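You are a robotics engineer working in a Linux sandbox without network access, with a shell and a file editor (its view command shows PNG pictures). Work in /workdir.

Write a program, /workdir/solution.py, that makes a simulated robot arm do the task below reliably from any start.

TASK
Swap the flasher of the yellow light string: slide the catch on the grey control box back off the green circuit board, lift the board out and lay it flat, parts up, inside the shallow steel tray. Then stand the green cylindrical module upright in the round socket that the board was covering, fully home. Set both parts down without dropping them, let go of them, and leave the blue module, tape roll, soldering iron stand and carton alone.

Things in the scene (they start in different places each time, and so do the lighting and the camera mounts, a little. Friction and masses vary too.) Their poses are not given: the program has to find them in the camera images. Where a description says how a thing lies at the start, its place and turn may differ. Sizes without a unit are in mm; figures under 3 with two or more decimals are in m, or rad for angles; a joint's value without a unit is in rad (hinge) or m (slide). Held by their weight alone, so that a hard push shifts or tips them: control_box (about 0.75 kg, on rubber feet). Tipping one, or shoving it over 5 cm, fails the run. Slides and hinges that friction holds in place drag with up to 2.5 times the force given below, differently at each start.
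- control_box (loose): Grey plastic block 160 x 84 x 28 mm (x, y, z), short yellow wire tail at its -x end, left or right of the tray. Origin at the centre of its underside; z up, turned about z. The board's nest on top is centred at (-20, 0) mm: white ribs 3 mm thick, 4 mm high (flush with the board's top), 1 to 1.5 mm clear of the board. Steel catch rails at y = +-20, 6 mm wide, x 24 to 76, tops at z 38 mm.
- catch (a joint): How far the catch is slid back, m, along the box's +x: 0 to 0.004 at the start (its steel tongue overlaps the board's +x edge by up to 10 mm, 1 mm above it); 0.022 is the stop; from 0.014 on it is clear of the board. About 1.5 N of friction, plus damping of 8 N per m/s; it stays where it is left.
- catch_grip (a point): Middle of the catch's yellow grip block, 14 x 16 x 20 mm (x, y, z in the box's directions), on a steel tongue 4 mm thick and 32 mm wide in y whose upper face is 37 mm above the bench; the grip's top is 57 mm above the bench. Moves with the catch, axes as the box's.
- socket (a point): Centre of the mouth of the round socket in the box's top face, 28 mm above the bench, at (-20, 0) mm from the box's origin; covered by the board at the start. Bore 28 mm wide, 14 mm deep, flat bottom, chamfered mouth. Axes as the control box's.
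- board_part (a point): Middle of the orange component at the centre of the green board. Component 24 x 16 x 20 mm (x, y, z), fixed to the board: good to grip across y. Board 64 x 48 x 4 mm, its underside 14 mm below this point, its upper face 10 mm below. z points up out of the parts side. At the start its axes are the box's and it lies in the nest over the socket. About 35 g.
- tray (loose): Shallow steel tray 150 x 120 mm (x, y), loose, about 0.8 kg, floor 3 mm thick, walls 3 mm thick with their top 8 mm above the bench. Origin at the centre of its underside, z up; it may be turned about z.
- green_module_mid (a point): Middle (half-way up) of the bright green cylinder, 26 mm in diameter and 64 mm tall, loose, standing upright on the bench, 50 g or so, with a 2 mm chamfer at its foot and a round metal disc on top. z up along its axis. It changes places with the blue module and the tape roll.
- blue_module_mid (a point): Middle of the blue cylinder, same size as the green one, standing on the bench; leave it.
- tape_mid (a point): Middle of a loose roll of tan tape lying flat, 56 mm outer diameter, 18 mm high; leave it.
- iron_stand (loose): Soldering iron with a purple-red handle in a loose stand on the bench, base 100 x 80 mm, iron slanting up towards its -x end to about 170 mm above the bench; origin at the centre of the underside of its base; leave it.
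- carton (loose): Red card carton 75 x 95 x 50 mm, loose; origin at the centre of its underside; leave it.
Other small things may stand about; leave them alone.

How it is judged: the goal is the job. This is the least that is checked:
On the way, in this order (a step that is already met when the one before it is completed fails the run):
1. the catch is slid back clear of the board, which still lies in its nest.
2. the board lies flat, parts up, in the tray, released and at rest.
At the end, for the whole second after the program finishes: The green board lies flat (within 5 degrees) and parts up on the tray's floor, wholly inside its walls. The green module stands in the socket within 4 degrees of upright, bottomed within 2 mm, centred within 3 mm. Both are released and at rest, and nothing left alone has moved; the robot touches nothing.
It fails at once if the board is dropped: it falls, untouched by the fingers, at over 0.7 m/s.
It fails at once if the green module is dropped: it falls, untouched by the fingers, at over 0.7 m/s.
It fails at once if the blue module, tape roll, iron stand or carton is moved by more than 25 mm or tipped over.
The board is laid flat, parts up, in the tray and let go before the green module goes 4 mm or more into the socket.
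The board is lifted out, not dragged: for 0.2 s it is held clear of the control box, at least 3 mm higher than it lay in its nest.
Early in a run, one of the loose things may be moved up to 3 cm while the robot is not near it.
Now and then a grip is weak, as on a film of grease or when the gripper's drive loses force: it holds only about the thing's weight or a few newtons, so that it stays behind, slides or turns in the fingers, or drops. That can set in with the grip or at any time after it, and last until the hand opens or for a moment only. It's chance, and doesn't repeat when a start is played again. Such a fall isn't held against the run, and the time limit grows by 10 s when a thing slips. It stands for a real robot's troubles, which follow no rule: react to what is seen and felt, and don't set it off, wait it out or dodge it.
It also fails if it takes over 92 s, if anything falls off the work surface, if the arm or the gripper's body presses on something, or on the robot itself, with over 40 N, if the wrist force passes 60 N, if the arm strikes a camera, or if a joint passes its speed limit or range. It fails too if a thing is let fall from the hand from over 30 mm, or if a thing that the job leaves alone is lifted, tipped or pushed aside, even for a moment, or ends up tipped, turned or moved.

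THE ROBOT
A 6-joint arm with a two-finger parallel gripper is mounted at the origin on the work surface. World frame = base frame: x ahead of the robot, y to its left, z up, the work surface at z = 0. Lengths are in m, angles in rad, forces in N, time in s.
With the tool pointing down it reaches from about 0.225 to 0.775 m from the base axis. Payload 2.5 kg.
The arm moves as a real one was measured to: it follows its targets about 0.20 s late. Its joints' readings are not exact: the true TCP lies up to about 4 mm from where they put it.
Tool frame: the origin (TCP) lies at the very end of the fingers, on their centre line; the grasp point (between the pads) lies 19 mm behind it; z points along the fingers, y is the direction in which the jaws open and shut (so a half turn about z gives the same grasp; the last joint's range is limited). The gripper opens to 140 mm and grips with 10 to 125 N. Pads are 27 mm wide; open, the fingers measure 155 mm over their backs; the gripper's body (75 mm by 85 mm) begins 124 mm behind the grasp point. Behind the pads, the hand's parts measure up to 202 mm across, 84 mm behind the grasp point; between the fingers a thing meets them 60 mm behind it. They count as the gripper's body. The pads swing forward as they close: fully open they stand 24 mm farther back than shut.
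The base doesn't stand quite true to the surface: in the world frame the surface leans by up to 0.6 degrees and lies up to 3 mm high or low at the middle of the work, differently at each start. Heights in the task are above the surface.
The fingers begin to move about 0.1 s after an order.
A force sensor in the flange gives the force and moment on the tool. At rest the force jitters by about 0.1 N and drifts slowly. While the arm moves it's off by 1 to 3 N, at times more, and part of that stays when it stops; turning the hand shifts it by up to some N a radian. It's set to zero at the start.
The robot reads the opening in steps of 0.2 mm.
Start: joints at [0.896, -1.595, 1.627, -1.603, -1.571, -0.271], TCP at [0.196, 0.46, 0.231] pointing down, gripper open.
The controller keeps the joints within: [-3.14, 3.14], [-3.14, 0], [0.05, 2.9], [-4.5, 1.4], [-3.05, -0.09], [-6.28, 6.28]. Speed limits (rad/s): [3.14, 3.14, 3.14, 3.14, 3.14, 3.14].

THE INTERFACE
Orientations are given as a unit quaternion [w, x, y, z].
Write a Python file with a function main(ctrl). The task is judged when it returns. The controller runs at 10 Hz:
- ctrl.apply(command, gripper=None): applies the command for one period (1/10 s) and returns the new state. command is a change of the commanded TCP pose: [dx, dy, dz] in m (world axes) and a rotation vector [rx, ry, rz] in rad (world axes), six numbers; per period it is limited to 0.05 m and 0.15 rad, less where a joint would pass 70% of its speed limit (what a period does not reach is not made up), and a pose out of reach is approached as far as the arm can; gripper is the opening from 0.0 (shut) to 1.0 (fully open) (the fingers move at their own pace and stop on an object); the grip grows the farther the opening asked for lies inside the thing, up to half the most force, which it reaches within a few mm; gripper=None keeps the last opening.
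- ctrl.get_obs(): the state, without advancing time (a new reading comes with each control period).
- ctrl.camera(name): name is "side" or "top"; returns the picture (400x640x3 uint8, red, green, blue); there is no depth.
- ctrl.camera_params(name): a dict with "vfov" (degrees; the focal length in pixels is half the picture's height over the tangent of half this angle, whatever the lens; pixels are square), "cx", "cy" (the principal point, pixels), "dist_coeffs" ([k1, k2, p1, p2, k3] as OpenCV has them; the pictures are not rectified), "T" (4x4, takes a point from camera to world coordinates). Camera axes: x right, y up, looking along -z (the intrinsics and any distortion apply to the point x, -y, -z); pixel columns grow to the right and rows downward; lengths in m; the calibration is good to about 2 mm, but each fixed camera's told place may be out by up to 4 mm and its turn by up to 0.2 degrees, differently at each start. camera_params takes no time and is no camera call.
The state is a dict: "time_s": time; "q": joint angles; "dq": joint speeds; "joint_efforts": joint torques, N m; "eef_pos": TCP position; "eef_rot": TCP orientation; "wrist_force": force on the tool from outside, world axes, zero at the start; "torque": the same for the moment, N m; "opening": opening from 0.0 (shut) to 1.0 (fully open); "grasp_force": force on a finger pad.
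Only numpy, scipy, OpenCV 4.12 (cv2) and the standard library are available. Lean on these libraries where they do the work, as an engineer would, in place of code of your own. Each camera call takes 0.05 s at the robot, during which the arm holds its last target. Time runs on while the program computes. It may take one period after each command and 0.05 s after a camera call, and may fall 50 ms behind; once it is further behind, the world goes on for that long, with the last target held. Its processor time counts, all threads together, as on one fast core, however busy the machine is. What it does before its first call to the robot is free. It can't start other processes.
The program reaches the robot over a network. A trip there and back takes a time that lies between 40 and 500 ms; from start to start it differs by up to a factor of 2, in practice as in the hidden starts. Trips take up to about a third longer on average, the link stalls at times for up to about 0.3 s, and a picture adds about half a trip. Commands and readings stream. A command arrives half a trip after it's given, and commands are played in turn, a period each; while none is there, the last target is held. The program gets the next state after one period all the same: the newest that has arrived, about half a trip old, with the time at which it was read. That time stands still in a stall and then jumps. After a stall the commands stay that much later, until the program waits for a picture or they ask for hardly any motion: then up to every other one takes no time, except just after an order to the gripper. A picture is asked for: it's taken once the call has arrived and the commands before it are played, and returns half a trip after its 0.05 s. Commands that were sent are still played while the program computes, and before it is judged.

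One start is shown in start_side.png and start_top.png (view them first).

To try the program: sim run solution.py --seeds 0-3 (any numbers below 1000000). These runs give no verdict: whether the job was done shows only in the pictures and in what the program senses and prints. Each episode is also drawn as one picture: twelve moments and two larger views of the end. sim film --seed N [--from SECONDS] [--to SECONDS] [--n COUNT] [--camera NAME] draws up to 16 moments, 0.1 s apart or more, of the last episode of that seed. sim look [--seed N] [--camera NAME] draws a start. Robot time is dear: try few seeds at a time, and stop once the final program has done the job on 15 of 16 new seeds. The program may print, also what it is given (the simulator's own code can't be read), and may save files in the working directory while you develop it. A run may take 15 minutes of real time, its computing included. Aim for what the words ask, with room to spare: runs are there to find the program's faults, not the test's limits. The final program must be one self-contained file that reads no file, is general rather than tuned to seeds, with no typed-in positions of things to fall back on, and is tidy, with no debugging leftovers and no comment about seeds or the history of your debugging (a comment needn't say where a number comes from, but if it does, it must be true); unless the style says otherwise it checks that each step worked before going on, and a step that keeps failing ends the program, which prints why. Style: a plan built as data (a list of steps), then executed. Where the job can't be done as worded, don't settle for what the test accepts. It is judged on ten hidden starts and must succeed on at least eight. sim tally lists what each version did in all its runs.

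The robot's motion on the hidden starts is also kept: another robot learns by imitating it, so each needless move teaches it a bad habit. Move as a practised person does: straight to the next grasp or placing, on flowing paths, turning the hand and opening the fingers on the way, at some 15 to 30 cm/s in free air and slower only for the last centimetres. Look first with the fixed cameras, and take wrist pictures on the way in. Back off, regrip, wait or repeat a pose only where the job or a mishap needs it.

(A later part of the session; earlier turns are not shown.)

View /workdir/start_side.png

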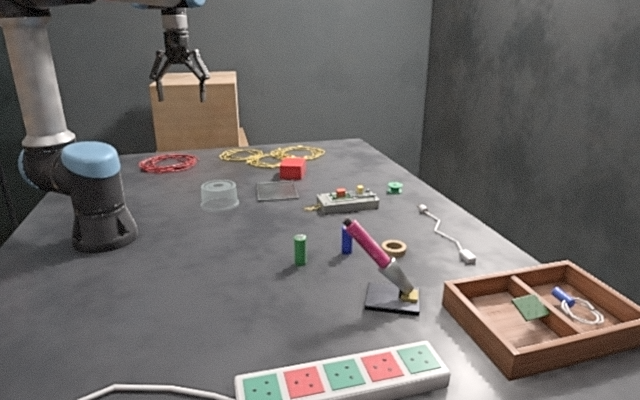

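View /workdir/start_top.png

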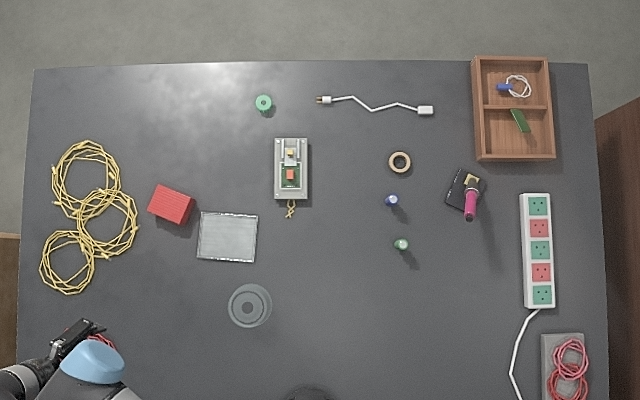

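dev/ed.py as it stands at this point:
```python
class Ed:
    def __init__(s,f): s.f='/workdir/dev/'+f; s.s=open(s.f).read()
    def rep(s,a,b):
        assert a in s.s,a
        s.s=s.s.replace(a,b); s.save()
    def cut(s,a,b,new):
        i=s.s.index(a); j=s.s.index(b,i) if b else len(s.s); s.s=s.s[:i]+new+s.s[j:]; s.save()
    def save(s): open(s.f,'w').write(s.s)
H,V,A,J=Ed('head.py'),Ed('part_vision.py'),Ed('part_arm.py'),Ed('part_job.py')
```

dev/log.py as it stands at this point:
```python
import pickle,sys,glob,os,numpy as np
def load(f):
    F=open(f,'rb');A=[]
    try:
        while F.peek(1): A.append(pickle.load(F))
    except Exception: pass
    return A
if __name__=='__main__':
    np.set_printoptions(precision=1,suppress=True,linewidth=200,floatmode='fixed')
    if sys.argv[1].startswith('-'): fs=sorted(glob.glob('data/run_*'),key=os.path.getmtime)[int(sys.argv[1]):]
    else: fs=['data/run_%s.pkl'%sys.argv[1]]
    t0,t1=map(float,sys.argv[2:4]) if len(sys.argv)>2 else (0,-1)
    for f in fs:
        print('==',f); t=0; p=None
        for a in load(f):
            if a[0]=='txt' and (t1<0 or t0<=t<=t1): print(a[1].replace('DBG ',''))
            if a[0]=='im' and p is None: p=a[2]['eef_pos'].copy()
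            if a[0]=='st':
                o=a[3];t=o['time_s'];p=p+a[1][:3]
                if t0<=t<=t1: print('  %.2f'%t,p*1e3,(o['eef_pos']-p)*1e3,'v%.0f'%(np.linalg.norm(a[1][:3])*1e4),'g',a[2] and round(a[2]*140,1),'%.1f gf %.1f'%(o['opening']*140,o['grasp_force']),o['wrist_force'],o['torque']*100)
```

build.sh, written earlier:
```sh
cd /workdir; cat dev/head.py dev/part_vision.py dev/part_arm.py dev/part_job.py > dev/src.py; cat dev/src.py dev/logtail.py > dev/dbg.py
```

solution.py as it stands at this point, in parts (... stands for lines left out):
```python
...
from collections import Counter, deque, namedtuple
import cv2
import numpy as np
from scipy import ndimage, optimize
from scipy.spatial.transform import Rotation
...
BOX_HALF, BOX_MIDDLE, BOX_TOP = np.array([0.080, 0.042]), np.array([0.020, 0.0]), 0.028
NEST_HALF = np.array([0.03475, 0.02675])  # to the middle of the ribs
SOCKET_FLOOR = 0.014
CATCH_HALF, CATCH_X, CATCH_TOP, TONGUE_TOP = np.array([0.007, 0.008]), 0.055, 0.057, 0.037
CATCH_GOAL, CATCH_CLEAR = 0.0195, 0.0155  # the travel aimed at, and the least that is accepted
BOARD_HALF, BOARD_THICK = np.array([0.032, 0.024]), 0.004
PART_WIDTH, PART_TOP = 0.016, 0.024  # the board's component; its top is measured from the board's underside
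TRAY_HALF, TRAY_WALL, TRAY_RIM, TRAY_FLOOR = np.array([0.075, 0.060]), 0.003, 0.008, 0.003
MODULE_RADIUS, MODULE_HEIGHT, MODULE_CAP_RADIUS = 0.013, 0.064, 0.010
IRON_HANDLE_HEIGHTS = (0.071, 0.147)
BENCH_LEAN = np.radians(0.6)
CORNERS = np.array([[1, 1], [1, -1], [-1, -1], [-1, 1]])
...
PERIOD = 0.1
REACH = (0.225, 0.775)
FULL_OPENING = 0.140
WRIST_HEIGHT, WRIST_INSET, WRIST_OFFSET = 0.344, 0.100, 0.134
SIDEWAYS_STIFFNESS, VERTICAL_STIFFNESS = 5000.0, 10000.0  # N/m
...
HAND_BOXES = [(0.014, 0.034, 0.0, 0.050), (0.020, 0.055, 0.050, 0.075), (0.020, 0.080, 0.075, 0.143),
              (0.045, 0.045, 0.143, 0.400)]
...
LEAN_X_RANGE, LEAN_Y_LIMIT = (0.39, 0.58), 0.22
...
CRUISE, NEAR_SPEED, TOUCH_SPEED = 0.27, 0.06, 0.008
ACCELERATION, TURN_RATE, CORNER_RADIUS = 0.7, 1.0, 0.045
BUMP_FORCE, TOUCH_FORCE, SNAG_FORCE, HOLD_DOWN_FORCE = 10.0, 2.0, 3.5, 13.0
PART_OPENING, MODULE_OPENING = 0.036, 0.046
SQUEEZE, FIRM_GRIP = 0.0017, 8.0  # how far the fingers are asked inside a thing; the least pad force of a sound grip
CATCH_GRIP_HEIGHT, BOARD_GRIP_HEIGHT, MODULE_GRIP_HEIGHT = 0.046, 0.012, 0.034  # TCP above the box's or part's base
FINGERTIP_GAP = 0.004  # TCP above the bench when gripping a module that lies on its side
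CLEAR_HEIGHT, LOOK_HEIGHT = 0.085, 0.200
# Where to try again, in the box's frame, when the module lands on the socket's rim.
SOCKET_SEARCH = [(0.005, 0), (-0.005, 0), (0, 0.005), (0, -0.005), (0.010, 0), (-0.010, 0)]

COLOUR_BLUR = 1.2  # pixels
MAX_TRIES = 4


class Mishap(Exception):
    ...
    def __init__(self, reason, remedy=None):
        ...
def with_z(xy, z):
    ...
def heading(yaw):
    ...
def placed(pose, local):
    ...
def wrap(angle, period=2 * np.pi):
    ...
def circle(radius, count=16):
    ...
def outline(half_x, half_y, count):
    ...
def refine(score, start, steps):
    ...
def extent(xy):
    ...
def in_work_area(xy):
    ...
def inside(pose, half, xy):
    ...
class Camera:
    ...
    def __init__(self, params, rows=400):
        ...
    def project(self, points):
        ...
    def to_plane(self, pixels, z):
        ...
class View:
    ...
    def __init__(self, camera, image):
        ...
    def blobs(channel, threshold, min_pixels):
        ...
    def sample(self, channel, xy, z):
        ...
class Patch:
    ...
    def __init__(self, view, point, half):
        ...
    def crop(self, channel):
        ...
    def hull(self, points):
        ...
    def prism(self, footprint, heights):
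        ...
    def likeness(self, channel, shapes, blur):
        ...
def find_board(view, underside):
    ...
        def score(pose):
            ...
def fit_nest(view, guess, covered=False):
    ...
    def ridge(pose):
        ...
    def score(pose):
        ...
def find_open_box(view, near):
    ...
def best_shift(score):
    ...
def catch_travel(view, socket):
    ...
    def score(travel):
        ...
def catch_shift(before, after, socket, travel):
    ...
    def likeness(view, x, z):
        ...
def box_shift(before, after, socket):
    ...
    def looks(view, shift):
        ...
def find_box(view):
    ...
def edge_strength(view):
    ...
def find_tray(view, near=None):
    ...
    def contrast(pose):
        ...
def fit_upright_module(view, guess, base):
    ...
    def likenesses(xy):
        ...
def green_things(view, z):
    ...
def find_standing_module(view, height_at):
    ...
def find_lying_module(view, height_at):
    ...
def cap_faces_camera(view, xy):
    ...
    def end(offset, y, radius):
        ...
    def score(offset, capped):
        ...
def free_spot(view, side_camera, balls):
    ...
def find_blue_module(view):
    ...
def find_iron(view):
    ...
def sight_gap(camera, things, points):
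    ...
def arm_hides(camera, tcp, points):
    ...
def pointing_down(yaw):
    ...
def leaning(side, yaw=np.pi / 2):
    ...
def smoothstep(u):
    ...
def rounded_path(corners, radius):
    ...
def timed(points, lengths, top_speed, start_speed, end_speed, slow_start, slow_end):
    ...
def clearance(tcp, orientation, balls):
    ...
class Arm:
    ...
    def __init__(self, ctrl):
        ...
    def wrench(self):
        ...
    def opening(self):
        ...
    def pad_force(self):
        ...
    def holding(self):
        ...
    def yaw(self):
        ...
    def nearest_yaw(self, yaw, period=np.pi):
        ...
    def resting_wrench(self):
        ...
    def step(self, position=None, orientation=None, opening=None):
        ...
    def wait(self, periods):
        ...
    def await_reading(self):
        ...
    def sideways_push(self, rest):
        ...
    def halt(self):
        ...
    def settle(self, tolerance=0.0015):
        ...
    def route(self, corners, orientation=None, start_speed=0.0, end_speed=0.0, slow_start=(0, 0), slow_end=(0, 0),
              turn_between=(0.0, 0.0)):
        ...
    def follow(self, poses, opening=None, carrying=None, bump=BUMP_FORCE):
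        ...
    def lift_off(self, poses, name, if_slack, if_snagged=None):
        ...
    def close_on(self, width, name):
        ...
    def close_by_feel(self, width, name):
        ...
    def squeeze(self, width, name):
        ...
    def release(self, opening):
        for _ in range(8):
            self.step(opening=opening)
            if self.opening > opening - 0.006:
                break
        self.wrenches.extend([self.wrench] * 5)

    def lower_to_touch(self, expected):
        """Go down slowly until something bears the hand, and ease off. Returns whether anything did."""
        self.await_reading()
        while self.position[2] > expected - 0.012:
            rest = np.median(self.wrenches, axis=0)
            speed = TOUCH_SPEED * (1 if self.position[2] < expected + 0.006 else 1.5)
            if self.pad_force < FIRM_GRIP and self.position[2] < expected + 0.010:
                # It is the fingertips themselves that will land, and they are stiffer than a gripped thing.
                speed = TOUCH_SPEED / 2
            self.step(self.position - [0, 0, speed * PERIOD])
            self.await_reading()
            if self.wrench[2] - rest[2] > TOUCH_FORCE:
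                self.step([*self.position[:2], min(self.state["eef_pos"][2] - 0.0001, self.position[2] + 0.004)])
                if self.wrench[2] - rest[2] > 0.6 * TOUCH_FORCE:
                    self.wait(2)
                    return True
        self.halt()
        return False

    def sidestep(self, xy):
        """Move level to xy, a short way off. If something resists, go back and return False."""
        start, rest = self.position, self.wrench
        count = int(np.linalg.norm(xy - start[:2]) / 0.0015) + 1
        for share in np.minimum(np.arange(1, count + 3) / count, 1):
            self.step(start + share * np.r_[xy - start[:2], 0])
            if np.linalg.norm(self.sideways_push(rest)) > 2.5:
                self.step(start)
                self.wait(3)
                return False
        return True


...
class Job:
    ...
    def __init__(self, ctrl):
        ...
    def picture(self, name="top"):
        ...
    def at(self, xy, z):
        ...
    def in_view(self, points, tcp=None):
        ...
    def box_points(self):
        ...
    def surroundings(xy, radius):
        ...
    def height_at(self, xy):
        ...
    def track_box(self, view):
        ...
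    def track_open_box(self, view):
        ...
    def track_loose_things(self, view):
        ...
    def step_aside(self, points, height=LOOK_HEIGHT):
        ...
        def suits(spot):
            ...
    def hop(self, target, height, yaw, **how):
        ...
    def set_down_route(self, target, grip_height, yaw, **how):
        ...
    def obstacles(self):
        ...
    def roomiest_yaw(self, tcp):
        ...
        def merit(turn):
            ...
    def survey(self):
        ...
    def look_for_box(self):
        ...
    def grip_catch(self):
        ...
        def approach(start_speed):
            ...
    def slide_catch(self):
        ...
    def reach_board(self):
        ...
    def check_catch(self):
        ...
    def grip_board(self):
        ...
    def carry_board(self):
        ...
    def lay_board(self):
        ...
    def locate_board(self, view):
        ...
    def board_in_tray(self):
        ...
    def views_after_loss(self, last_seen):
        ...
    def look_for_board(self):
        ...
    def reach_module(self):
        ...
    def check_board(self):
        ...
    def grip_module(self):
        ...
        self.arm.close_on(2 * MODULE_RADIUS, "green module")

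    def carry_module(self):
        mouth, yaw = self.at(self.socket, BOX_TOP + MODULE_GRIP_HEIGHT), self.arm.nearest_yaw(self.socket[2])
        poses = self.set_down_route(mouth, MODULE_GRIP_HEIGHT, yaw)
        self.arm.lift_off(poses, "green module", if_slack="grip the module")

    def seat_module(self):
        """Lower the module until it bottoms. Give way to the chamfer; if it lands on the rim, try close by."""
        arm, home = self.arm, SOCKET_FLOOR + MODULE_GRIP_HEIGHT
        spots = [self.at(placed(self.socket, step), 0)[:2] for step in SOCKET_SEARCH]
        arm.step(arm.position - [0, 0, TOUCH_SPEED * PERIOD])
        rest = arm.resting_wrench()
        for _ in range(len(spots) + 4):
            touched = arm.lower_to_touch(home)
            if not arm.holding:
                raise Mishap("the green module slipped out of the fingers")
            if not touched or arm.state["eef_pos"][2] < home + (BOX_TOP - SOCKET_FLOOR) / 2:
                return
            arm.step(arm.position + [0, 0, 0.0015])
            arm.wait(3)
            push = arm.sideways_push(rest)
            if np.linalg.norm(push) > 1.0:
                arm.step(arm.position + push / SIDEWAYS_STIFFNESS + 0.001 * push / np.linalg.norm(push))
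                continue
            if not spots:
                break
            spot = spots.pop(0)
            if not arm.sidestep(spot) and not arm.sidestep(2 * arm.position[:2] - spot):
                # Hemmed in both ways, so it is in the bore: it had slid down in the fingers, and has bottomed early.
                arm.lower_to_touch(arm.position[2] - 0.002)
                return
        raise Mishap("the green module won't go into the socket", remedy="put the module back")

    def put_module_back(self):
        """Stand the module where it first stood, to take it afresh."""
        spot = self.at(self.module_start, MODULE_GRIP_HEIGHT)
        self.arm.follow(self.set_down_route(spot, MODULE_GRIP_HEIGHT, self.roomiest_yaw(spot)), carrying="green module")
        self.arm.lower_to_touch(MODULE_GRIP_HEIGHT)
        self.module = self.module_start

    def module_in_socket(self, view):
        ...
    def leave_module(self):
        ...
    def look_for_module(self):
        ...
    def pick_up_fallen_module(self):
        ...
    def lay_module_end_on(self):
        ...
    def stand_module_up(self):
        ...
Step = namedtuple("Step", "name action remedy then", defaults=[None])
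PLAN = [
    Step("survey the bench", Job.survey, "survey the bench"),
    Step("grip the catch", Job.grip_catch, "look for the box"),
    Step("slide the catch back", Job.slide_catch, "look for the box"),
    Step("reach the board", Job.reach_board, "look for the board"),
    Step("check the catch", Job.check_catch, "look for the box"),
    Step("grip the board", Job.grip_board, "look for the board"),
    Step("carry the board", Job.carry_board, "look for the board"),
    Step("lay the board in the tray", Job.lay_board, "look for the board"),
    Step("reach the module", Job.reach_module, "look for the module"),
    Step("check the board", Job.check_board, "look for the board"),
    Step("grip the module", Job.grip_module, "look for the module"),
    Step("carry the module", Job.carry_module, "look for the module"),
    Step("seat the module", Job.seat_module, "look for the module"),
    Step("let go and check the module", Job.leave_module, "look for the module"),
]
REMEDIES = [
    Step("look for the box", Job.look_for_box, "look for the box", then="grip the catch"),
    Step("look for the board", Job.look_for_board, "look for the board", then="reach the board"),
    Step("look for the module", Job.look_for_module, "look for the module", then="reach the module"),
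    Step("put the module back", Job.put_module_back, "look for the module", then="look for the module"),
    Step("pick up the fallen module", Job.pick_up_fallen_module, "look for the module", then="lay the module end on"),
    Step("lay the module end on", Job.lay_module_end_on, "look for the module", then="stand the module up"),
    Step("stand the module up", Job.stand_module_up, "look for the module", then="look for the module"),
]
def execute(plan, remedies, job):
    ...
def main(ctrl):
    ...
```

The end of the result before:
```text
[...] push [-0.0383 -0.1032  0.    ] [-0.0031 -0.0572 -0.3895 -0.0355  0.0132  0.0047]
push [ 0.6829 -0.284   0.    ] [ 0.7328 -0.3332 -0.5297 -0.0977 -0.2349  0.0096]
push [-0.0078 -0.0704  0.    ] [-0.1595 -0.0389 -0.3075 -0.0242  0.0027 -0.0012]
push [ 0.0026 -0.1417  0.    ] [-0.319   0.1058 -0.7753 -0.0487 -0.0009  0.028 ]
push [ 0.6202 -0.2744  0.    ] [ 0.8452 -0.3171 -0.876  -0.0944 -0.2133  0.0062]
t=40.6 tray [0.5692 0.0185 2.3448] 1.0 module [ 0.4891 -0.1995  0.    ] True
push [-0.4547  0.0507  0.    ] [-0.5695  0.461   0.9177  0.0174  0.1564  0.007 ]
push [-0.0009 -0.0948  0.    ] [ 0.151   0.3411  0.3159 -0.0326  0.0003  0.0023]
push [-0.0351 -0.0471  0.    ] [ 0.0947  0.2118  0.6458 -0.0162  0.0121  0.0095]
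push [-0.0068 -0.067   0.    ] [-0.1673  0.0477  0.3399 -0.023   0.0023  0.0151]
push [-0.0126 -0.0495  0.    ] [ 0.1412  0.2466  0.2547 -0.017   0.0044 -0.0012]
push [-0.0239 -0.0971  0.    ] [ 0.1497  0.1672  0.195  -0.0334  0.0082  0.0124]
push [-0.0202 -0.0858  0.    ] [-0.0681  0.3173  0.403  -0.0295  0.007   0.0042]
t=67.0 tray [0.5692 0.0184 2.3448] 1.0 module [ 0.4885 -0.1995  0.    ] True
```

```bash
cd /workdir/dev; python3 - <<'E'
from ed import *
A.cut("    def lower_to_touch","    def sidestep",'''    def lower_to_touch(self, expected, give_way=False):
        """Go down slowly until something bears the hand, and ease off. Returns whether anything did.
        With give_way, a push from the side is taken for a chamfer and followed."""
        self.await_reading()
        free, push = None, np.zeros(3)
        while self.position[2] > expected - 0.012:
            rest = np.median(self.wrenches, axis=0)
            speed = TOUCH_SPEED * (1 if self.position[2] < expected + 0.006 or push.any() else 1.5)
            if self.pad_force < FIRM_GRIP and self.position[2] < expected + 0.010:
                # It is the fingertips themselves that will land, and they are stiffer than a gripped thing.
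                speed = TOUCH_SPEED / 2
            self.step(self.position + 0.8 * np.clip(push, -4, 4) / SIDEWAYS_STIFFNESS - [0, 0, speed * PERIOD])
            self.await_reading()
            if give_way:
                free = self.wrench if free is None else free
                push = self.sideways_push(free)
                push *= np.linalg.norm(push) > 0.8
            if self.wrench[2] - rest[2] > TOUCH_FORCE + 1.5 * min(np.linalg.norm(push), 4):
                self.step([*self.position[:2], min(self.state["eef_pos"][2] - 0.0001, self.position[2] + 0.004)])
                if self.wrench[2] - rest[2] > 0.6 * TOUCH_FORCE:
                    self.wait(2)
                    return True
        self.halt()
        return False

''')
A.rep("sideways_push(rest)) > 2.5","sideways_push(rest)) > 1.5")
J.cut("    def seat_module","    def put_module_back",'''    def seat_module(self):
        """Lower the module until it bottoms. If it lands on the socket's rim instead, try close by."""
        arm, home = self.arm, SOCKET_FLOOR + MODULE_GRIP_HEIGHT
        spots = [self.at(placed(self.socket, step), 0)[:2] for step in SOCKET_SEARCH]
        while True:
            touched = arm.lower_to_touch(home, give_way=True)
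            print('DBG seat',touched,arm.state['eef_pos'][2]-home,arm.pad_force,(arm.position-self.at(self.socket,0))[:2])
            if not arm.holding:
                raise Mishap("the green module slipped out of the fingers")
            if not touched or arm.state["eef_pos"][2] < home + (BOX_TOP - SOCKET_FLOOR) / 2:
                return
            if not spots:
                raise Mishap("the green module won't go into the socket", remedy="put the module back")
            arm.step(arm.position + [0, 0, 0.002])
            arm.wait(3)
            spot = spots.pop(0)
            if not arm.sidestep(spot) and not arm.sidestep(2 * arm.position[:2] - spot):
                # Hemmed in both ways, so it is in the bore: it had slid down in the fingers, and has bottomed early.
                arm.lower_to_touch(arm.position[2] - 0.002)
                return

''')
H.rep("[(0.005, 0), (-0.005, 0), (0, 0.005), (0, -0.005), (0.010, 0), (-0.010, 0)]","[(0.0045, 0), (-0.0045, 0), (-0.009, 0), (0.009, 0), (0, 0.0045), (0, -0.0045)]")
E
cd ..; sh dev/build.sh; cat >> dev/inj.py <<'E'
def off(d):
    def f(job,orig):
        job.offset=job.offset+placed([0,0,job.socket[2]],d); return orig(job)
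    return f
E
(cat dev/src.py dev/inj.py; echo "_once(Job,'carry the module',off([-.001,.003]))"; cat dev/logtail.py) > dev/inj1.py
(cat dev/src.py dev/inj.py; echo "_once(Job,'carry the module',off([.006,0]))"; cat dev/logtail.py) > dev/inj2.py
sim run dev/inj1.py --seeds 12-12; python3 dev/log.py -1 18.3 23 | cut -c1-125; sim run dev/inj2.py --seeds 13-13; python3 dev/log.py -1 | tail -9
```

```text
seed 12: ran (36.97 s, 0.37 s of it while the program computed)
  peaks (forces smoothed over 0.04 s; joint_speed as a share of its limit): {'wrist_N': 24.44, 'joint_speed': 0.41}
  printed:
    /workdir/data/run_4134242.pkl
    Done: the board lies in the tray and the green module stands in the socket.
seed 12 drawn, picture: /workdir/pics/film_29_12.png
1 run
== data/run_4134242.pkl
  18.32 [450.9 288.6  75.5] [ 0.1 -1.4 11.7] v30 g None 24.9 gf 17.1 [ 0.9  2.4 -0.7] [-6.6  1.9  2.1]
  18.42 [450.9 288.6  72.5] [-0.0 -0.6  9.2] v30 g None 24.9 gf 17.1 [ 0.7  2.3 -0.6] [-7.1  1.0  3.5]
  18.52 [450.9 288.6  70.1] [ 0.0 -0.2  7.5] v24 g None 24.9 gf 17.1 [ 0.8  2.1 -0.6] [-9.0  0.3  3.6]
18.5 seat the module
  18.62 [450.9 288.6  68.9] [-0.0 -0.1  5.3] v12 g None 24.9 gf 17.1 [ 0.7  1.9 -0.3] [-8.4  3.2  1.5]
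  18.72 [450.9 288.6  67.7] [-0.1 -0.0  3.9] v12 g None 24.9 gf 17.1 [ 1.2  2.3 -0.0] [-9.0  3.8  0.4]
  18.82 [450.9 288.6  66.5] [-0.1 -0.0  3.1] v12 g None 24.9 gf 17.1 [ 1.0  2.6 -0.1] [-7.5  1.5  1.9]
  18.91 [450.9 288.6  65.3] [-0.0 -0.0  3.1] v12 g None 24.9 gf 17.1 [ 0.8  2.1 -0.1] [-8.4  1.4  1.2]
  19.02 [450.9 288.6  64.1] [-0.0  0.0  2.9] v12 g None 24.9 gf 17.1 [ 0.9  2.0 -0.2] [-9.2  2.0  2.1]
  19.12 [450.9 288.6  62.9] [-0.0 -0.0  2.9] v12 g None 24.9 gf 17.1 [ 0.7  2.2 -0.0] [-8.3  2.0  2.5]
  19.22 [450.9 288.6  61.7] [-0.0  0.0  2.9] v12 g None 24.9 gf 17.1 [ 0.9  2.7 -0.0] [-10.5   4.0   2.6]
  19.32 [450.9 288.6  60.5] [-0.0 -0.0  2.9] v12 g None 24.9 gf 17.1 [ 0.9  2.5 -0.0] [-10.2   1.7   2.3]
  19.42 [450.9 288.6  59.3] [-0.0 -0.0  2.9] v12 g None 24.9 gf 17.1 [ 1.1  2.3 -0.3] [-9.5  1.5  1.3]
  19.52 [450.9 288.6  58.1] [-0.0  0.0  2.8] v12 g None 24.9 gf 17.1 [ 0.7  2.2 -0.5] [-8.7  2.7  3.1]
  19.62 [450.9 288.6  56.9] [-0.1 -0.0  2.9] v12 g None 24.9 gf 17.3 [0.5 2.4 1.9] [-14.2  10.3   2.7]
  19.72 [450.9 288.6  59.7] [ 0.4  0.1 -0.5] v28 g None 24.9 gf 18.4 [-2.0  0.9 14.9] [-51.9 100.5   2.1]
  19.82 [450.9 288.6  59.7] [ 0.7  0.3 -0.4] v0 g None 24.9 gf 18.3 [-0.6  1.5 13.9] [-29.4  62.4   1.4]
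  19.93 [450.9 288.6  59.7] [ 0.5  0.2 -0.0] v0 g None 24.9 gf 17.6 [1.2 2.9 5.1] [ 10.9 -21.8   2.1]
seat True 0.011642071186683908 17.58394181728363 [0. 0.]
  20.02 [450.9 288.6  61.7] [ 0.4  0.1 -1.9] v20 g None 24.9 gf 17.4 [1.4 2.6 2.7] [  4.3 -20.6   3.1]
  20.12 [450.9 288.6  61.7] [ 0.1  0.0 -1.6] v0 g None 24.9 gf 17.1 [ 0.6  2.4 -0.5] [-11.4   3.8   2.4]
  20.22 [450.9 288.6  61.7] [-0.0  0.0 -0.9] v0 g None 24.9 gf 17.1 [ 1.2  2.3 -0.3] [-11.1   4.0   1.3]
  20.32 [450.9 288.6  61.7] [-0.0  0.0 -0.3] v0 g None 24.9 gf 17.1 [ 1.5  2.2 -0.4] [-10.3   3.8   1.3]
  20.42 [452.0 288.3  61.7] [-1.1  0.3 -0.1] v11 g None 24.9 gf 17.1 [ 1.1  2.4 -0.5] [-9.7  2.9  2.3]
  20.52 [453.1 287.9  61.7] [-1.9  0.5 -0.1] v11 g None 24.9 gf 17.1 [ 0.8  2.6 -0.3] [-9.9  5.6  3.2]
  20.62 [454.2 287.6  61.7] [-2.4  0.7 -0.0] v11 g None 24.9 gf 17.1 [ 1.1  2.3 -0.8] [-10.9   3.4   3.8]
  20.73 [455.2 287.3  61.7] [-2.5  0.7 -0.1] v11 g None 24.9 gf 17.1 [ 1.0  2.3 -0.6] [-11.3   2.5   3.2]
  20.82 [455.2 287.3  61.7] [-1.6  0.5 -0.0] v0 g None 24.9 gf 17.1 [ 0.8  2.2 -0.8] [-10.0   3.3   2.2]
  20.92 [455.2 287.3  61.7] [-0.7  0.2 -0.1] v0 g None 24.9 gf 17.1 [ 0.7  2.3 -0.4] [-11.4   1.2   2.6]
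  21.02 [455.2 287.3  60.5] [-0.3  0.1  1.2] v12 g None 24.9 gf 17.1 [ 0.5  2.3 -0.6] [-11.5   1.7   3.1]
  21.12 [455.2 287.3  59.3] [-0.1  0.0  2.2] v12 g None 24.9 gf 17.1 [ 0.7  2.2 -0.4] [-9.5  2.1  3.4]
  21.22 [455.2 287.3  58.1] [-0.1  0.0  2.6] v12 g None 24.9 gf 17.1 [ 0.6  2.3 -0.4] [-9.7  2.0  1.7]
  21.32 [455.2 287.3  56.9] [0.1 0.1 2.9] v12 g None 24.9 gf 17.9 [-1.4  1.5  9.2] [-33.2  69.0   2.5]
  21.42 [455.2 287.3  59.7] [ 0.6  0.2 -0.2] v28 g None 24.9 gf 18.9 [-3.8  1.0 21.2] [-67.7 156.3   1.7]
  21.51 [455.2 287.3  59.7] [ 0.8  0.3 -0.1] v0 g None 24.9 gf 18.8 [-3.4  1.0 19.6] [-59.7 143.1   2.0]
  21.62 [455.2 287.3  59.7] [0.6 0.3 0.1] v0 g None 24.9 gf 17.7 [0.8 2.3 6.9] [3.2 3.0 2.5]
seat True 0.011794456273978862 17.733847349882126 [ 0.0043 -0.0013]
  21.73 [455.2 287.3  61.7] [ 0.5  0.2 -1.7] v20 g None 24.9 gf 17.5 [1.3 2.3 3.9] [  6.2 -23.1   2.5]
  21.82 [455.2 287.3  61.7] [ 0.1  0.1 -1.6] v0 g None 24.9 gf 17.1 [ 0.6  2.3 -0.4] [-10.8   1.7   3.4]
  21.92 [455.2 287.3  61.7] [-0.1  0.0 -0.9] v0 g None 24.9 gf 17.1 [ 1.2  2.5 -0.5] [-11.0   2.8   1.7]
  22.02 [455.2 287.3  61.7] [-0.0 -0.0 -0.4] v0 g None 24.9 gf 17.1 [ 0.9  2.2 -0.6] [-10.4   2.4   3.0]
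  22.12 [454.0 287.7  61.7] [ 1.2 -0.4 -0.2] v13 g None 24.9 gf 17.1 [ 0.9  2.3 -0.4] [-11.9   3.4   2.3]
  22.23 [452.8 288.0  61.7] [ 2.1 -0.6 -0.1] v13 g None 24.9 gf 17.1 [ 1.0  2.3 -0.6] [-10.6   1.5   2.2]
  22.32 [451.5 288.4  61.7] [ 2.6 -0.8 -0.1] v13 g None 24.9 gf 17.1 [ 0.6  2.1 -0.6] [-10.8   1.3   3.6]
  22.42 [450.3 288.8  61.7] [ 2.9 -0.9 -0.0] v13 g None 24.9 gf 17.1 [ 1.0  2.4 -0.8] [-10.9   2.3   2.6]
  22.52 [449.1 289.1  61.7] [ 2.8 -0.9 -0.0] v13 g None 24.9 gf 17.1 [ 1.1  1.7 -1.0] [-8.8  4.2  0.8]
  22.62 [447.8 289.5  61.7] [ 2.9 -0.9 -0.0] v13 g None 24.9 gf 17.1 [ 0.9  2.0 -0.7] [-9.9  4.0  1.6]
  22.72 [446.6 289.8  61.7] [ 2.9 -0.9 -0.0] v13 g None 24.9 gf 17.1 [ 1.1  1.9 -0.7] [-9.0  3.2  1.4]
  22.82 [446.6 289.8  61.7] [ 1.8 -0.5 -0.0] v0 g None 24.9 gf 17.1 [ 1.1  2.2 -0.6] [-9.4  1.7  3.2]
  22.92 [446.6 289.8  61.7] [ 0.7 -0.2 -0.0] v0 g None 24.9 gf 17.1 [ 0.9  2.1 -0.4] [-8.9  4.7  1.4]
seed 13: ran (28.76 s, 0.33 s of it while the program computed)
  peaks (forces smoothed over 0.04 s; joint_speed as a share of its limit): {'wrist_N': 31.75, 'joint_speed': 0.39}
  printed:
    /workdir/data/run_4421363.pkl
    Done: the board lies in the tray and the green module stands in the socket.
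seed 13 drawn, picture: /workdir/pics/film_30_13.png
1 run
19.0 seat the module
seat True 0.015026314852292541 17.525166012346745 [0. 0.]
seat True 0.014718463418474229 19.03660710901022 [0.0043 0.0013]
seat True 0.0012210198669779376 17.532832324504852 [-0.0043 -0.0013]
25.5 let go and check the module
bore [ 0.002 -0.02 ]
openbox [ 0.0001  0.     -0.0019] 0.9277682
final [0.0001 0.0008] 0.9230364236044049
Done: the board lies in the tray and the green module stands in the socket.
```

```bash
cd /workdir; python3 dev/log.py 4134242 | grep -E '^(seat|openbox|final|offset|box |board|yaw|catch)'; python3 dev/log.py 4134242 3.8 5.6 | cut -c1-125; python3 dev/log.py 4134242 14.6 15.8 | cut -c1-125; python3 dev/log.py 4134242 23 34.5 | cut -c1-125 | grep -v 'gf 17.1'
```

```text
box [0.451  0.2855 5.9988] 0.0004375
box [0.451  0.2854 5.999 ] 0.0003125
offset [0. 0.]
catch_shift -0.0102 0.0034 0.78 0.0208 0.75
openbox [ 0.     -0.     -0.0048] 0.93669707
yaw 0.0 0.024 0.024
openbox [-0.      0.0001  0.0028] 0.94313276
board [-0.0016  0.0014  0.0232]
seat True 0.011642071186683908 17.58394181728363 [0. 0.]
seat True 0.011794456273978862 17.733847349882126 [ 0.0043 -0.0013]
seat True 0.011634264235616025 17.724338583648205 [-0.0043  0.0013]
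seat True 0.011714191461079743 17.835635282099247 [-0.0086  0.0025]
seat True 0.011863295214535871 17.739781066775322 [ 0.0086 -0.0025]
seat True 0.011827612819372016 17.754013314843178 [0.0013 0.0043]
seat True -0.0021434157156204336 17.8608787804842 [-0.0019 -0.0028]
openbox [-0.     -0.     -0.0001] 0.9044312
final [ 0.0003 -0.0005] 0.9654148687089993
== data/run_4134242.pkl
  3.89 [504.1 269.8  46.0] [-0.1  0.0  0.6] v0 g None 36.0 gf 0.0 [ 0.9  2.1 -0.0] [-9.9  3.7  2.4]
  3.99 [504.1 269.8  46.0] [-0.0 -0.0  0.2] v0 g 33.5 36.0 gf 0.0 [ 0.9  2.3 -0.0] [-11.1   2.4   2.9]
feel 36.0 0.02
  4.10 [504.1 269.8  46.0] [-0.0 -0.0  0.1] v0 g 31.0 36.0 gf 0.0 [0.7 2.4 0.2] [-10.9   2.3   2.9]
feel 36.0 0.02
  4.19 [504.1 269.8  46.0] [-0.0 -0.0  0.0] v0 g 28.5 33.4 gf 0.0 [0.7 2.2 0.1] [-10.4   1.4   3.1]
feel 33.4 -0.00
  4.28 [504.1 269.8  46.0] [-0.0  0.0  0.0] v0 g 26.0 31.0 gf 0.0 [ 0.5  2.2 -0.1] [-11.2   2.4   2.8]
feel 31.0 0.03
  4.39 [504.1 269.8  46.0] [-0.0  0.0  0.0] v0 g 23.5 28.5 gf 0.0 [0.8 2.3 0.1] [-10.3   2.0   2.8]
feel 28.5 -0.00
  4.50 [504.1 269.8  46.0] [0.0 0.0 0.0] v0 g 21.0 26.1 gf 0.0 [0.6 2.5 0.1] [-10.2   1.8   3.0]
feel 26.1 -0.01
  4.58 [504.1 269.8  46.0] [-0.0  0.0  0.0] v0 g 18.5 23.5 gf 0.0 [ 1.0  2.2 -0.0] [-10.9   1.8   2.9]
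feel 23.5 0.01
  4.69 [504.1 269.8  46.0] [-0.0  0.0  0.0] v0 g 16.0 21.1 gf 0.0 [0.7 2.3 0.2] [-10.6   2.3   3.2]
feel 21.1 0.01
  4.80 [504.1 269.8  46.0] [-0.0  0.0  0.0] v0 g 16.0 18.5 gf 0.0 [ 0.7  2.4 -0.0] [-11.0   2.5   3.2]
feel 18.5 0.02
  4.88 [504.1 269.8  46.0] [-0.1 -0.3 -0.0] v0 g 14.3 16.1 gf 1.2 [-0.6  0.1  1.4] [-87.7  37.8   3.3]
  4.99 [504.1 269.8  46.0] [-0.1 -0.3 -0.0] v0 g 14.3 16.1 gf 1.2 [-0.5 -0.1  1.4] [-86.4  37.5   3.8]
  5.10 [504.1 269.8  46.0] [-0.0 -0.3  0.0] v0 g 14.3 14.9 gf 17.0 [-1.0 -0.6  2.4] [-99.1  58.5   3.6]
offset [0. 0.]
5.1 slide the catch back
  5.19 [504.1 269.8  44.7] [-0.0 -0.3  1.4] v13 g None 14.9 gf 17.0 [-1.1 -0.5  2.4] [-98.3  57.2   3.7]
  5.30 [506.1 269.2  44.7] [-2.1  0.3  1.3] v21 g None 14.9 gf 17.0 [-1.3 -0.5  3.3] [-103.6   66.1    4.0]
  5.39 [509.0 268.4  44.7] [-4.8  1.2  1.1] v30 g None 14.9 gf 17.6 [-3.8 -1.1  9.1] [-122.3  155.5    4.6]
  5.49 [511.9 267.6  44.7] [-6.7  1.7  0.9] v30 g None 14.9 gf 17.9 [-4.5 -2.0 12.8] [-153.2  171.9    4.9]
  5.60 [514.7 266.7  44.7] [-7.5  2.0  0.9] v30 g None 14.9 gf 18.0 [-4.4 -2.6 13.8] [-166.5  177.8    4.4]
== data/run_4134242.pkl
  14.60 [ 488.4 -200.5   34.0] [ 0.2  0.2 18.8] v34 g None 46.0 gf 0.0 [1.0 2.3 0.3] [-11.0   2.7   3.2]
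14.6 check the board
bore [0. 0.]
openbox [-0.      0.0001  0.0028] 0.94313276
board [-0.0016  0.0014  0.0232]
14.8 grip the module
  14.92 [ 488.4 -200.5   34.0] [-0.1  0.1  1.5] v0 g None 46.0 gf 0.0 [0.5 2.0 0.2] [-10.4   0.9   2.3]
  15.03 [ 488.4 -200.5   34.0] [-0.0  0.1  0.5] v0 g 40.0 46.0 gf 0.0 [0.8 1.9 0.2] [-9.7  1.4  2.1]
  15.12 [ 488.4 -200.5   34.0] [-0.0  0.0  0.2] v0 g 34.0 40.4 gf 0.0 [0.8 2.2 0.2] [-10.2   0.7   1.6]
  15.22 [ 488.4 -200.5   34.0] [-0.0  0.0  0.1] v0 g 28.0 34.2 gf 0.0 [0.7 2.1 0.2] [-9.4  2.2  2.0]
  15.32 [ 488.4 -200.5   34.0] [ 0.0 -0.0  0.0] v0 g 24.3 28.3 gf 0.0 [0.7 1.9 0.1] [-10.7   2.4   2.2]
  15.42 [ 488.4 -200.5   34.0] [ 0.1 -0.0  0.1] v0 g 24.3 24.9 gf 16.7 [0.9 2.4 1.8] [-6.9  6.5  3.6]
15.4 carry the module
  15.52 [ 488.4 -200.5   37.5] [ 0.1 -0.1 -3.4] v35 g None 24.9 gf 17.2 [0.6 2.3 1.7] [-6.8  6.0  2.4]
  15.62 [ 488.4 -200.5   48.0] [ -0.1   0.1 -13.3] v105 g None 24.9 gf 17.1 [ 0.6  2.1 -0.7] [-12.3   1.5   2.3]
  15.72 [ 488.4 -200.5   65.5] [ -0.2   0.1 -27.0] v175 g None 24.9 gf 17.1 [ 0.8  1.9 -1.4] [-12.2   2.3   3.1]
== data/run_4134242.pkl
  23.32 [446.6 289.8  56.9] [0.1 0.0 2.9] v12 g None 24.9 gf 17.6 [0.3 1.4 5.7] [-36.2  30.8   3.0]
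  23.42 [446.6 289.8  59.7] [ 0.5  0.1 -0.4] v28 g None 24.9 gf 18.6 [-2.3 -0.1 16.8] [-83.2 121.0   4.4]
  23.52 [446.6 289.8  59.7] [ 0.7  0.2 -0.4] v0 g None 24.9 gf 18.4 [-1.4  0.8 14.9] [-41.4  90.4   3.2]
  23.62 [446.6 289.8  59.7] [ 0.5  0.2 -0.0] v0 g None 24.9 gf 17.7 [0.5 2.2 6.7] [-2.1 24.7  2.2]
seat True 0.011634264235616025 17.724338583648205 [-0.0043  0.0013]
  23.73 [446.6 289.8  61.7] [ 0.4  0.2 -1.8] v20 g None 24.9 gf 17.5 [1.2 2.8 3.0] [ 15.0 -11.6   1.0]
  24.92 [442.3 291.1  56.9] [ 0.1 -0.0  2.9] v12 g None 24.9 gf 17.8 [-0.1  1.1  7.2] [-49.2  44.3   2.0]
  25.02 [442.3 291.1  59.6] [ 0.6  0.1 -0.2] v27 g None 24.9 gf 18.9 [-2.3 -0.0 19.9] [-87.8 141.1   2.7]
  25.12 [442.3 291.1  59.6] [ 0.8  0.2 -0.1] v0 g None 24.9 gf 18.7 [-2.5  0.3 18.0] [-74.7 138.4   2.3]
  25.22 [442.3 291.1  59.6] [0.5 0.2 0.1] v0 g None 24.9 gf 17.8 [-0.2  1.8  7.9] [-15.5  43.2   2.0]
seat True 0.011714191461079743 17.835635282099247 [-0.0086  0.0025]
  25.32 [442.3 291.1  61.6] [ 0.3  0.2 -1.8] v20 g None 24.9 gf 17.5 [1.1 2.5 3.7] [12.1 -4.8  1.0]
  27.42 [459.5 286.0  56.8] [0.2 0.1 3.1] v12 g None 24.9 gf 18.0 [-1.2  1.7 10.0] [-33.3  68.7   1.9]
  27.52 [459.5 286.0  59.8] [ 0.7  0.3 -0.2] v30 g None 24.9 gf 19.2 [-4.7  0.6 24.6] [-81.1 186.3   0.9]
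  27.62 [459.5 286.0  59.8] [ 0.9  0.3 -0.1] v0 g None 24.9 gf 18.8 [-3.6  0.9 19.2] [-58.2 143.8   2.1]
  27.72 [459.5 286.0  59.8] [0.6 0.3 0.1] v0 g None 24.9 gf 17.7 [0.6 2.6 6.8] [ 7.7 -2.7  3.0]
seat True 0.011863295214535871 17.739781066775322 [ 0.0086 -0.0025]
  27.82 [459.5 286.0  61.8] [ 0.4  0.2 -1.8] v20 g None 24.9 gf 17.5 [1.2 2.6 3.7] [  4.4 -21.9   4.1]
  29.72 [452.2 292.9  57.0] [0.1 0.1 2.9] v12 g None 24.9 gf 17.8 [-0.8  1.5  7.6] [-35.6  54.1   2.8]
  29.82 [452.2 292.9  59.7] [ 0.6  0.2 -0.2] v28 g None 24.9 gf 18.8 [-3.0  0.2 19.3] [-72.6 140.9   2.4]
  29.92 [452.2 292.9  59.7] [ 0.8  0.3 -0.2] v0 g None 24.9 gf 18.8 [-2.9  0.4 18.6] [-62.6 133.6   2.4]
  30.02 [452.2 292.9  59.7] [0.6 0.3 0.1] v0 g None 24.9 gf 17.8 [0.9 2.6 6.8] [3.0 9.0 1.6]
seat True 0.011827612819372016 17.754013314843178 [0.0013 0.0043]
  30.07 [452.2 292.9  61.7] [ 0.5  0.2 -1.9] v20 g None 24.9 gf 17.5 [1.7 2.9 4.2] [ 21.1 -25.6   1.8]
  32.02 [449.6 284.3  54.5] [-0.0  0.2  2.9] v12 g None 24.9 gf 17.2 [-0.2  4.0  0.3] [63.9 30.6  2.6]
  32.12 [449.5 284.6  53.7] [-0.1 -0.0  2.5] v9 g None 24.9 gf 17.2 [-0.1  4.8  0.5] [79.2 40.0  2.8]
  32.22 [449.3 285.0  52.9] [ 0.0 -0.3  2.2] v9 g None 24.9 gf 17.2 [-0.3  4.6  0.4] [77.8 38.4  1.2]
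  32.32 [449.2 285.4  52.1] [ 0.2 -0.6  2.0] v9 g None 24.9 gf 17.2 [-0.0  3.6  0.1] [52.2 29.4  1.7]
  32.42 [449.1 285.7  51.3] [ 0.2 -0.7  1.9] v9 g None 24.9 gf 17.2 [ 0.6  2.4 -0.2] [10.1  9.6  3.1]
  32.52 [449.1 285.7  50.5] [ 0.2 -0.5  1.9] v8 g None 24.9 gf 17.2 [ 1.0  1.9 -0.6] [-9.8  3.4  1.8]
  32.58 [449.1 285.7  49.7] [ 0.1 -0.3  2.2] v8 g None 24.9 gf 17.2 [ 1.1  2.4 -0.7] [-9.8  3.4  1.7]
  32.58 [449.1 285.7  49.7] [ 0.1 -0.3  2.2] v0 g None 24.9 gf 17.2 [ 1.1  2.4 -0.7] [-9.8  3.4  1.7]
  32.82 [449.1 285.7  49.7] [-0.0 -0.0  0.5] v0 g None 24.9 gf 17.2 [ 0.9  1.9 -0.4] [-9.5  3.4  3.3]
  32.92 [449.1 285.7  48.9] [-0.1 -0.0  0.9] v8 g None 24.9 gf 17.2 [ 0.8  2.3 -0.6] [-9.1  1.9  2.5]
  33.02 [449.1 285.7  48.1] [-0.0  0.0  1.5] v8 g None 24.9 gf 17.2 [ 0.6  2.0 -0.5] [-8.1  1.9  2.6]
  33.12 [449.1 285.7  47.3] [-0.0 -0.0  1.7] v8 g None 24.9 gf 17.2 [ 1.1  2.1 -0.3] [-8.7  3.4  1.6]
  33.22 [449.1 285.7  46.5] [-0.1  0.0  1.8] v8 g None 24.9 gf 17.2 [ 0.8  2.0 -0.4] [-8.0  2.4  2.1]
  33.33 [449.1 285.7  45.7] [-0.0 -0.0  1.8] v8 g None 24.9 gf 17.2 [ 0.9  2.1 -0.4] [-9.3  3.0  2.2]
  33.42 [449.1 285.7  44.9] [-0.0 -0.0  1.9] v8 g None 24.9 gf 17.2 [0.6 2.2 0.1] [-8.4  2.4  2.1]
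  33.52 [449.1 285.7  44.1] [-0.0 -0.0  1.9] v8 g None 24.9 gf 17.2 [ 0.7  2.0 -0.3] [-8.5  1.6  2.2]
  33.62 [449.1 285.7  43.3] [0.4 0.1 2.4] v8 g None 24.9 gf 18.3 [-1.7  1.1 12.8] [-51.1  96.2   1.7]
  33.72 [449.1 285.7  45.6] [ 0.7  0.2 -0.1] v23 g None 24.9 gf 19.1 [-3.9  0.5 21.6] [-79.8 166.3   1.1]
  33.82 [449.1 285.7  45.6] [0.8 0.3 0.0] v0 g None 24.9 gf 18.7 [-2.4  0.8 17.6] [-57.5 130.6   1.7]
  33.91 [449.1 285.7  45.6] [0.6 0.3 0.2] v0 g None 24.9 gf 17.9 [0.5 2.3 7.7] [-2.7 17.9  2.9]
seat True -0.0021434157156204336 17.8608787804842 [-0.0019 -0.0028]
33.9 let go and check the module
  34.02 [449.1 285.7  45.6] [0.5 0.2 0.3] v0 g 46.0 24.9 gf 17.6 [1.6 2.8 4.1] [ 12.3 -20.2   1.2]
  34.12 [449.1 285.7  45.6] [0.1 0.1 0.1] v0 g 46.0 32.8 gf 0.0 [ 1.3  2.4 -0.0] [-11.8   6.9   1.7]
  34.23 [449.1 285.7  45.6] [0.0 0.0 0.0] v0 g 46.0 46.0 gf 0.0 [1.3 2.3 0.2] [-11.5   2.0   3.3]
  34.32 [449.1 285.7  48.9] [-0.0  0.0 -3.3] v33 g None 46.0 gf 0.0 [0.8 2.3 0.1] [-10.7   2.1   2.8]
  34.42 [449.1 285.7  58.6] [ -0.1  -0.0 -12.3] v97 g None 46.0 gf 0.0 [ 0.7  2.0 -0.1] [-9.9  3.3  2.2]
```

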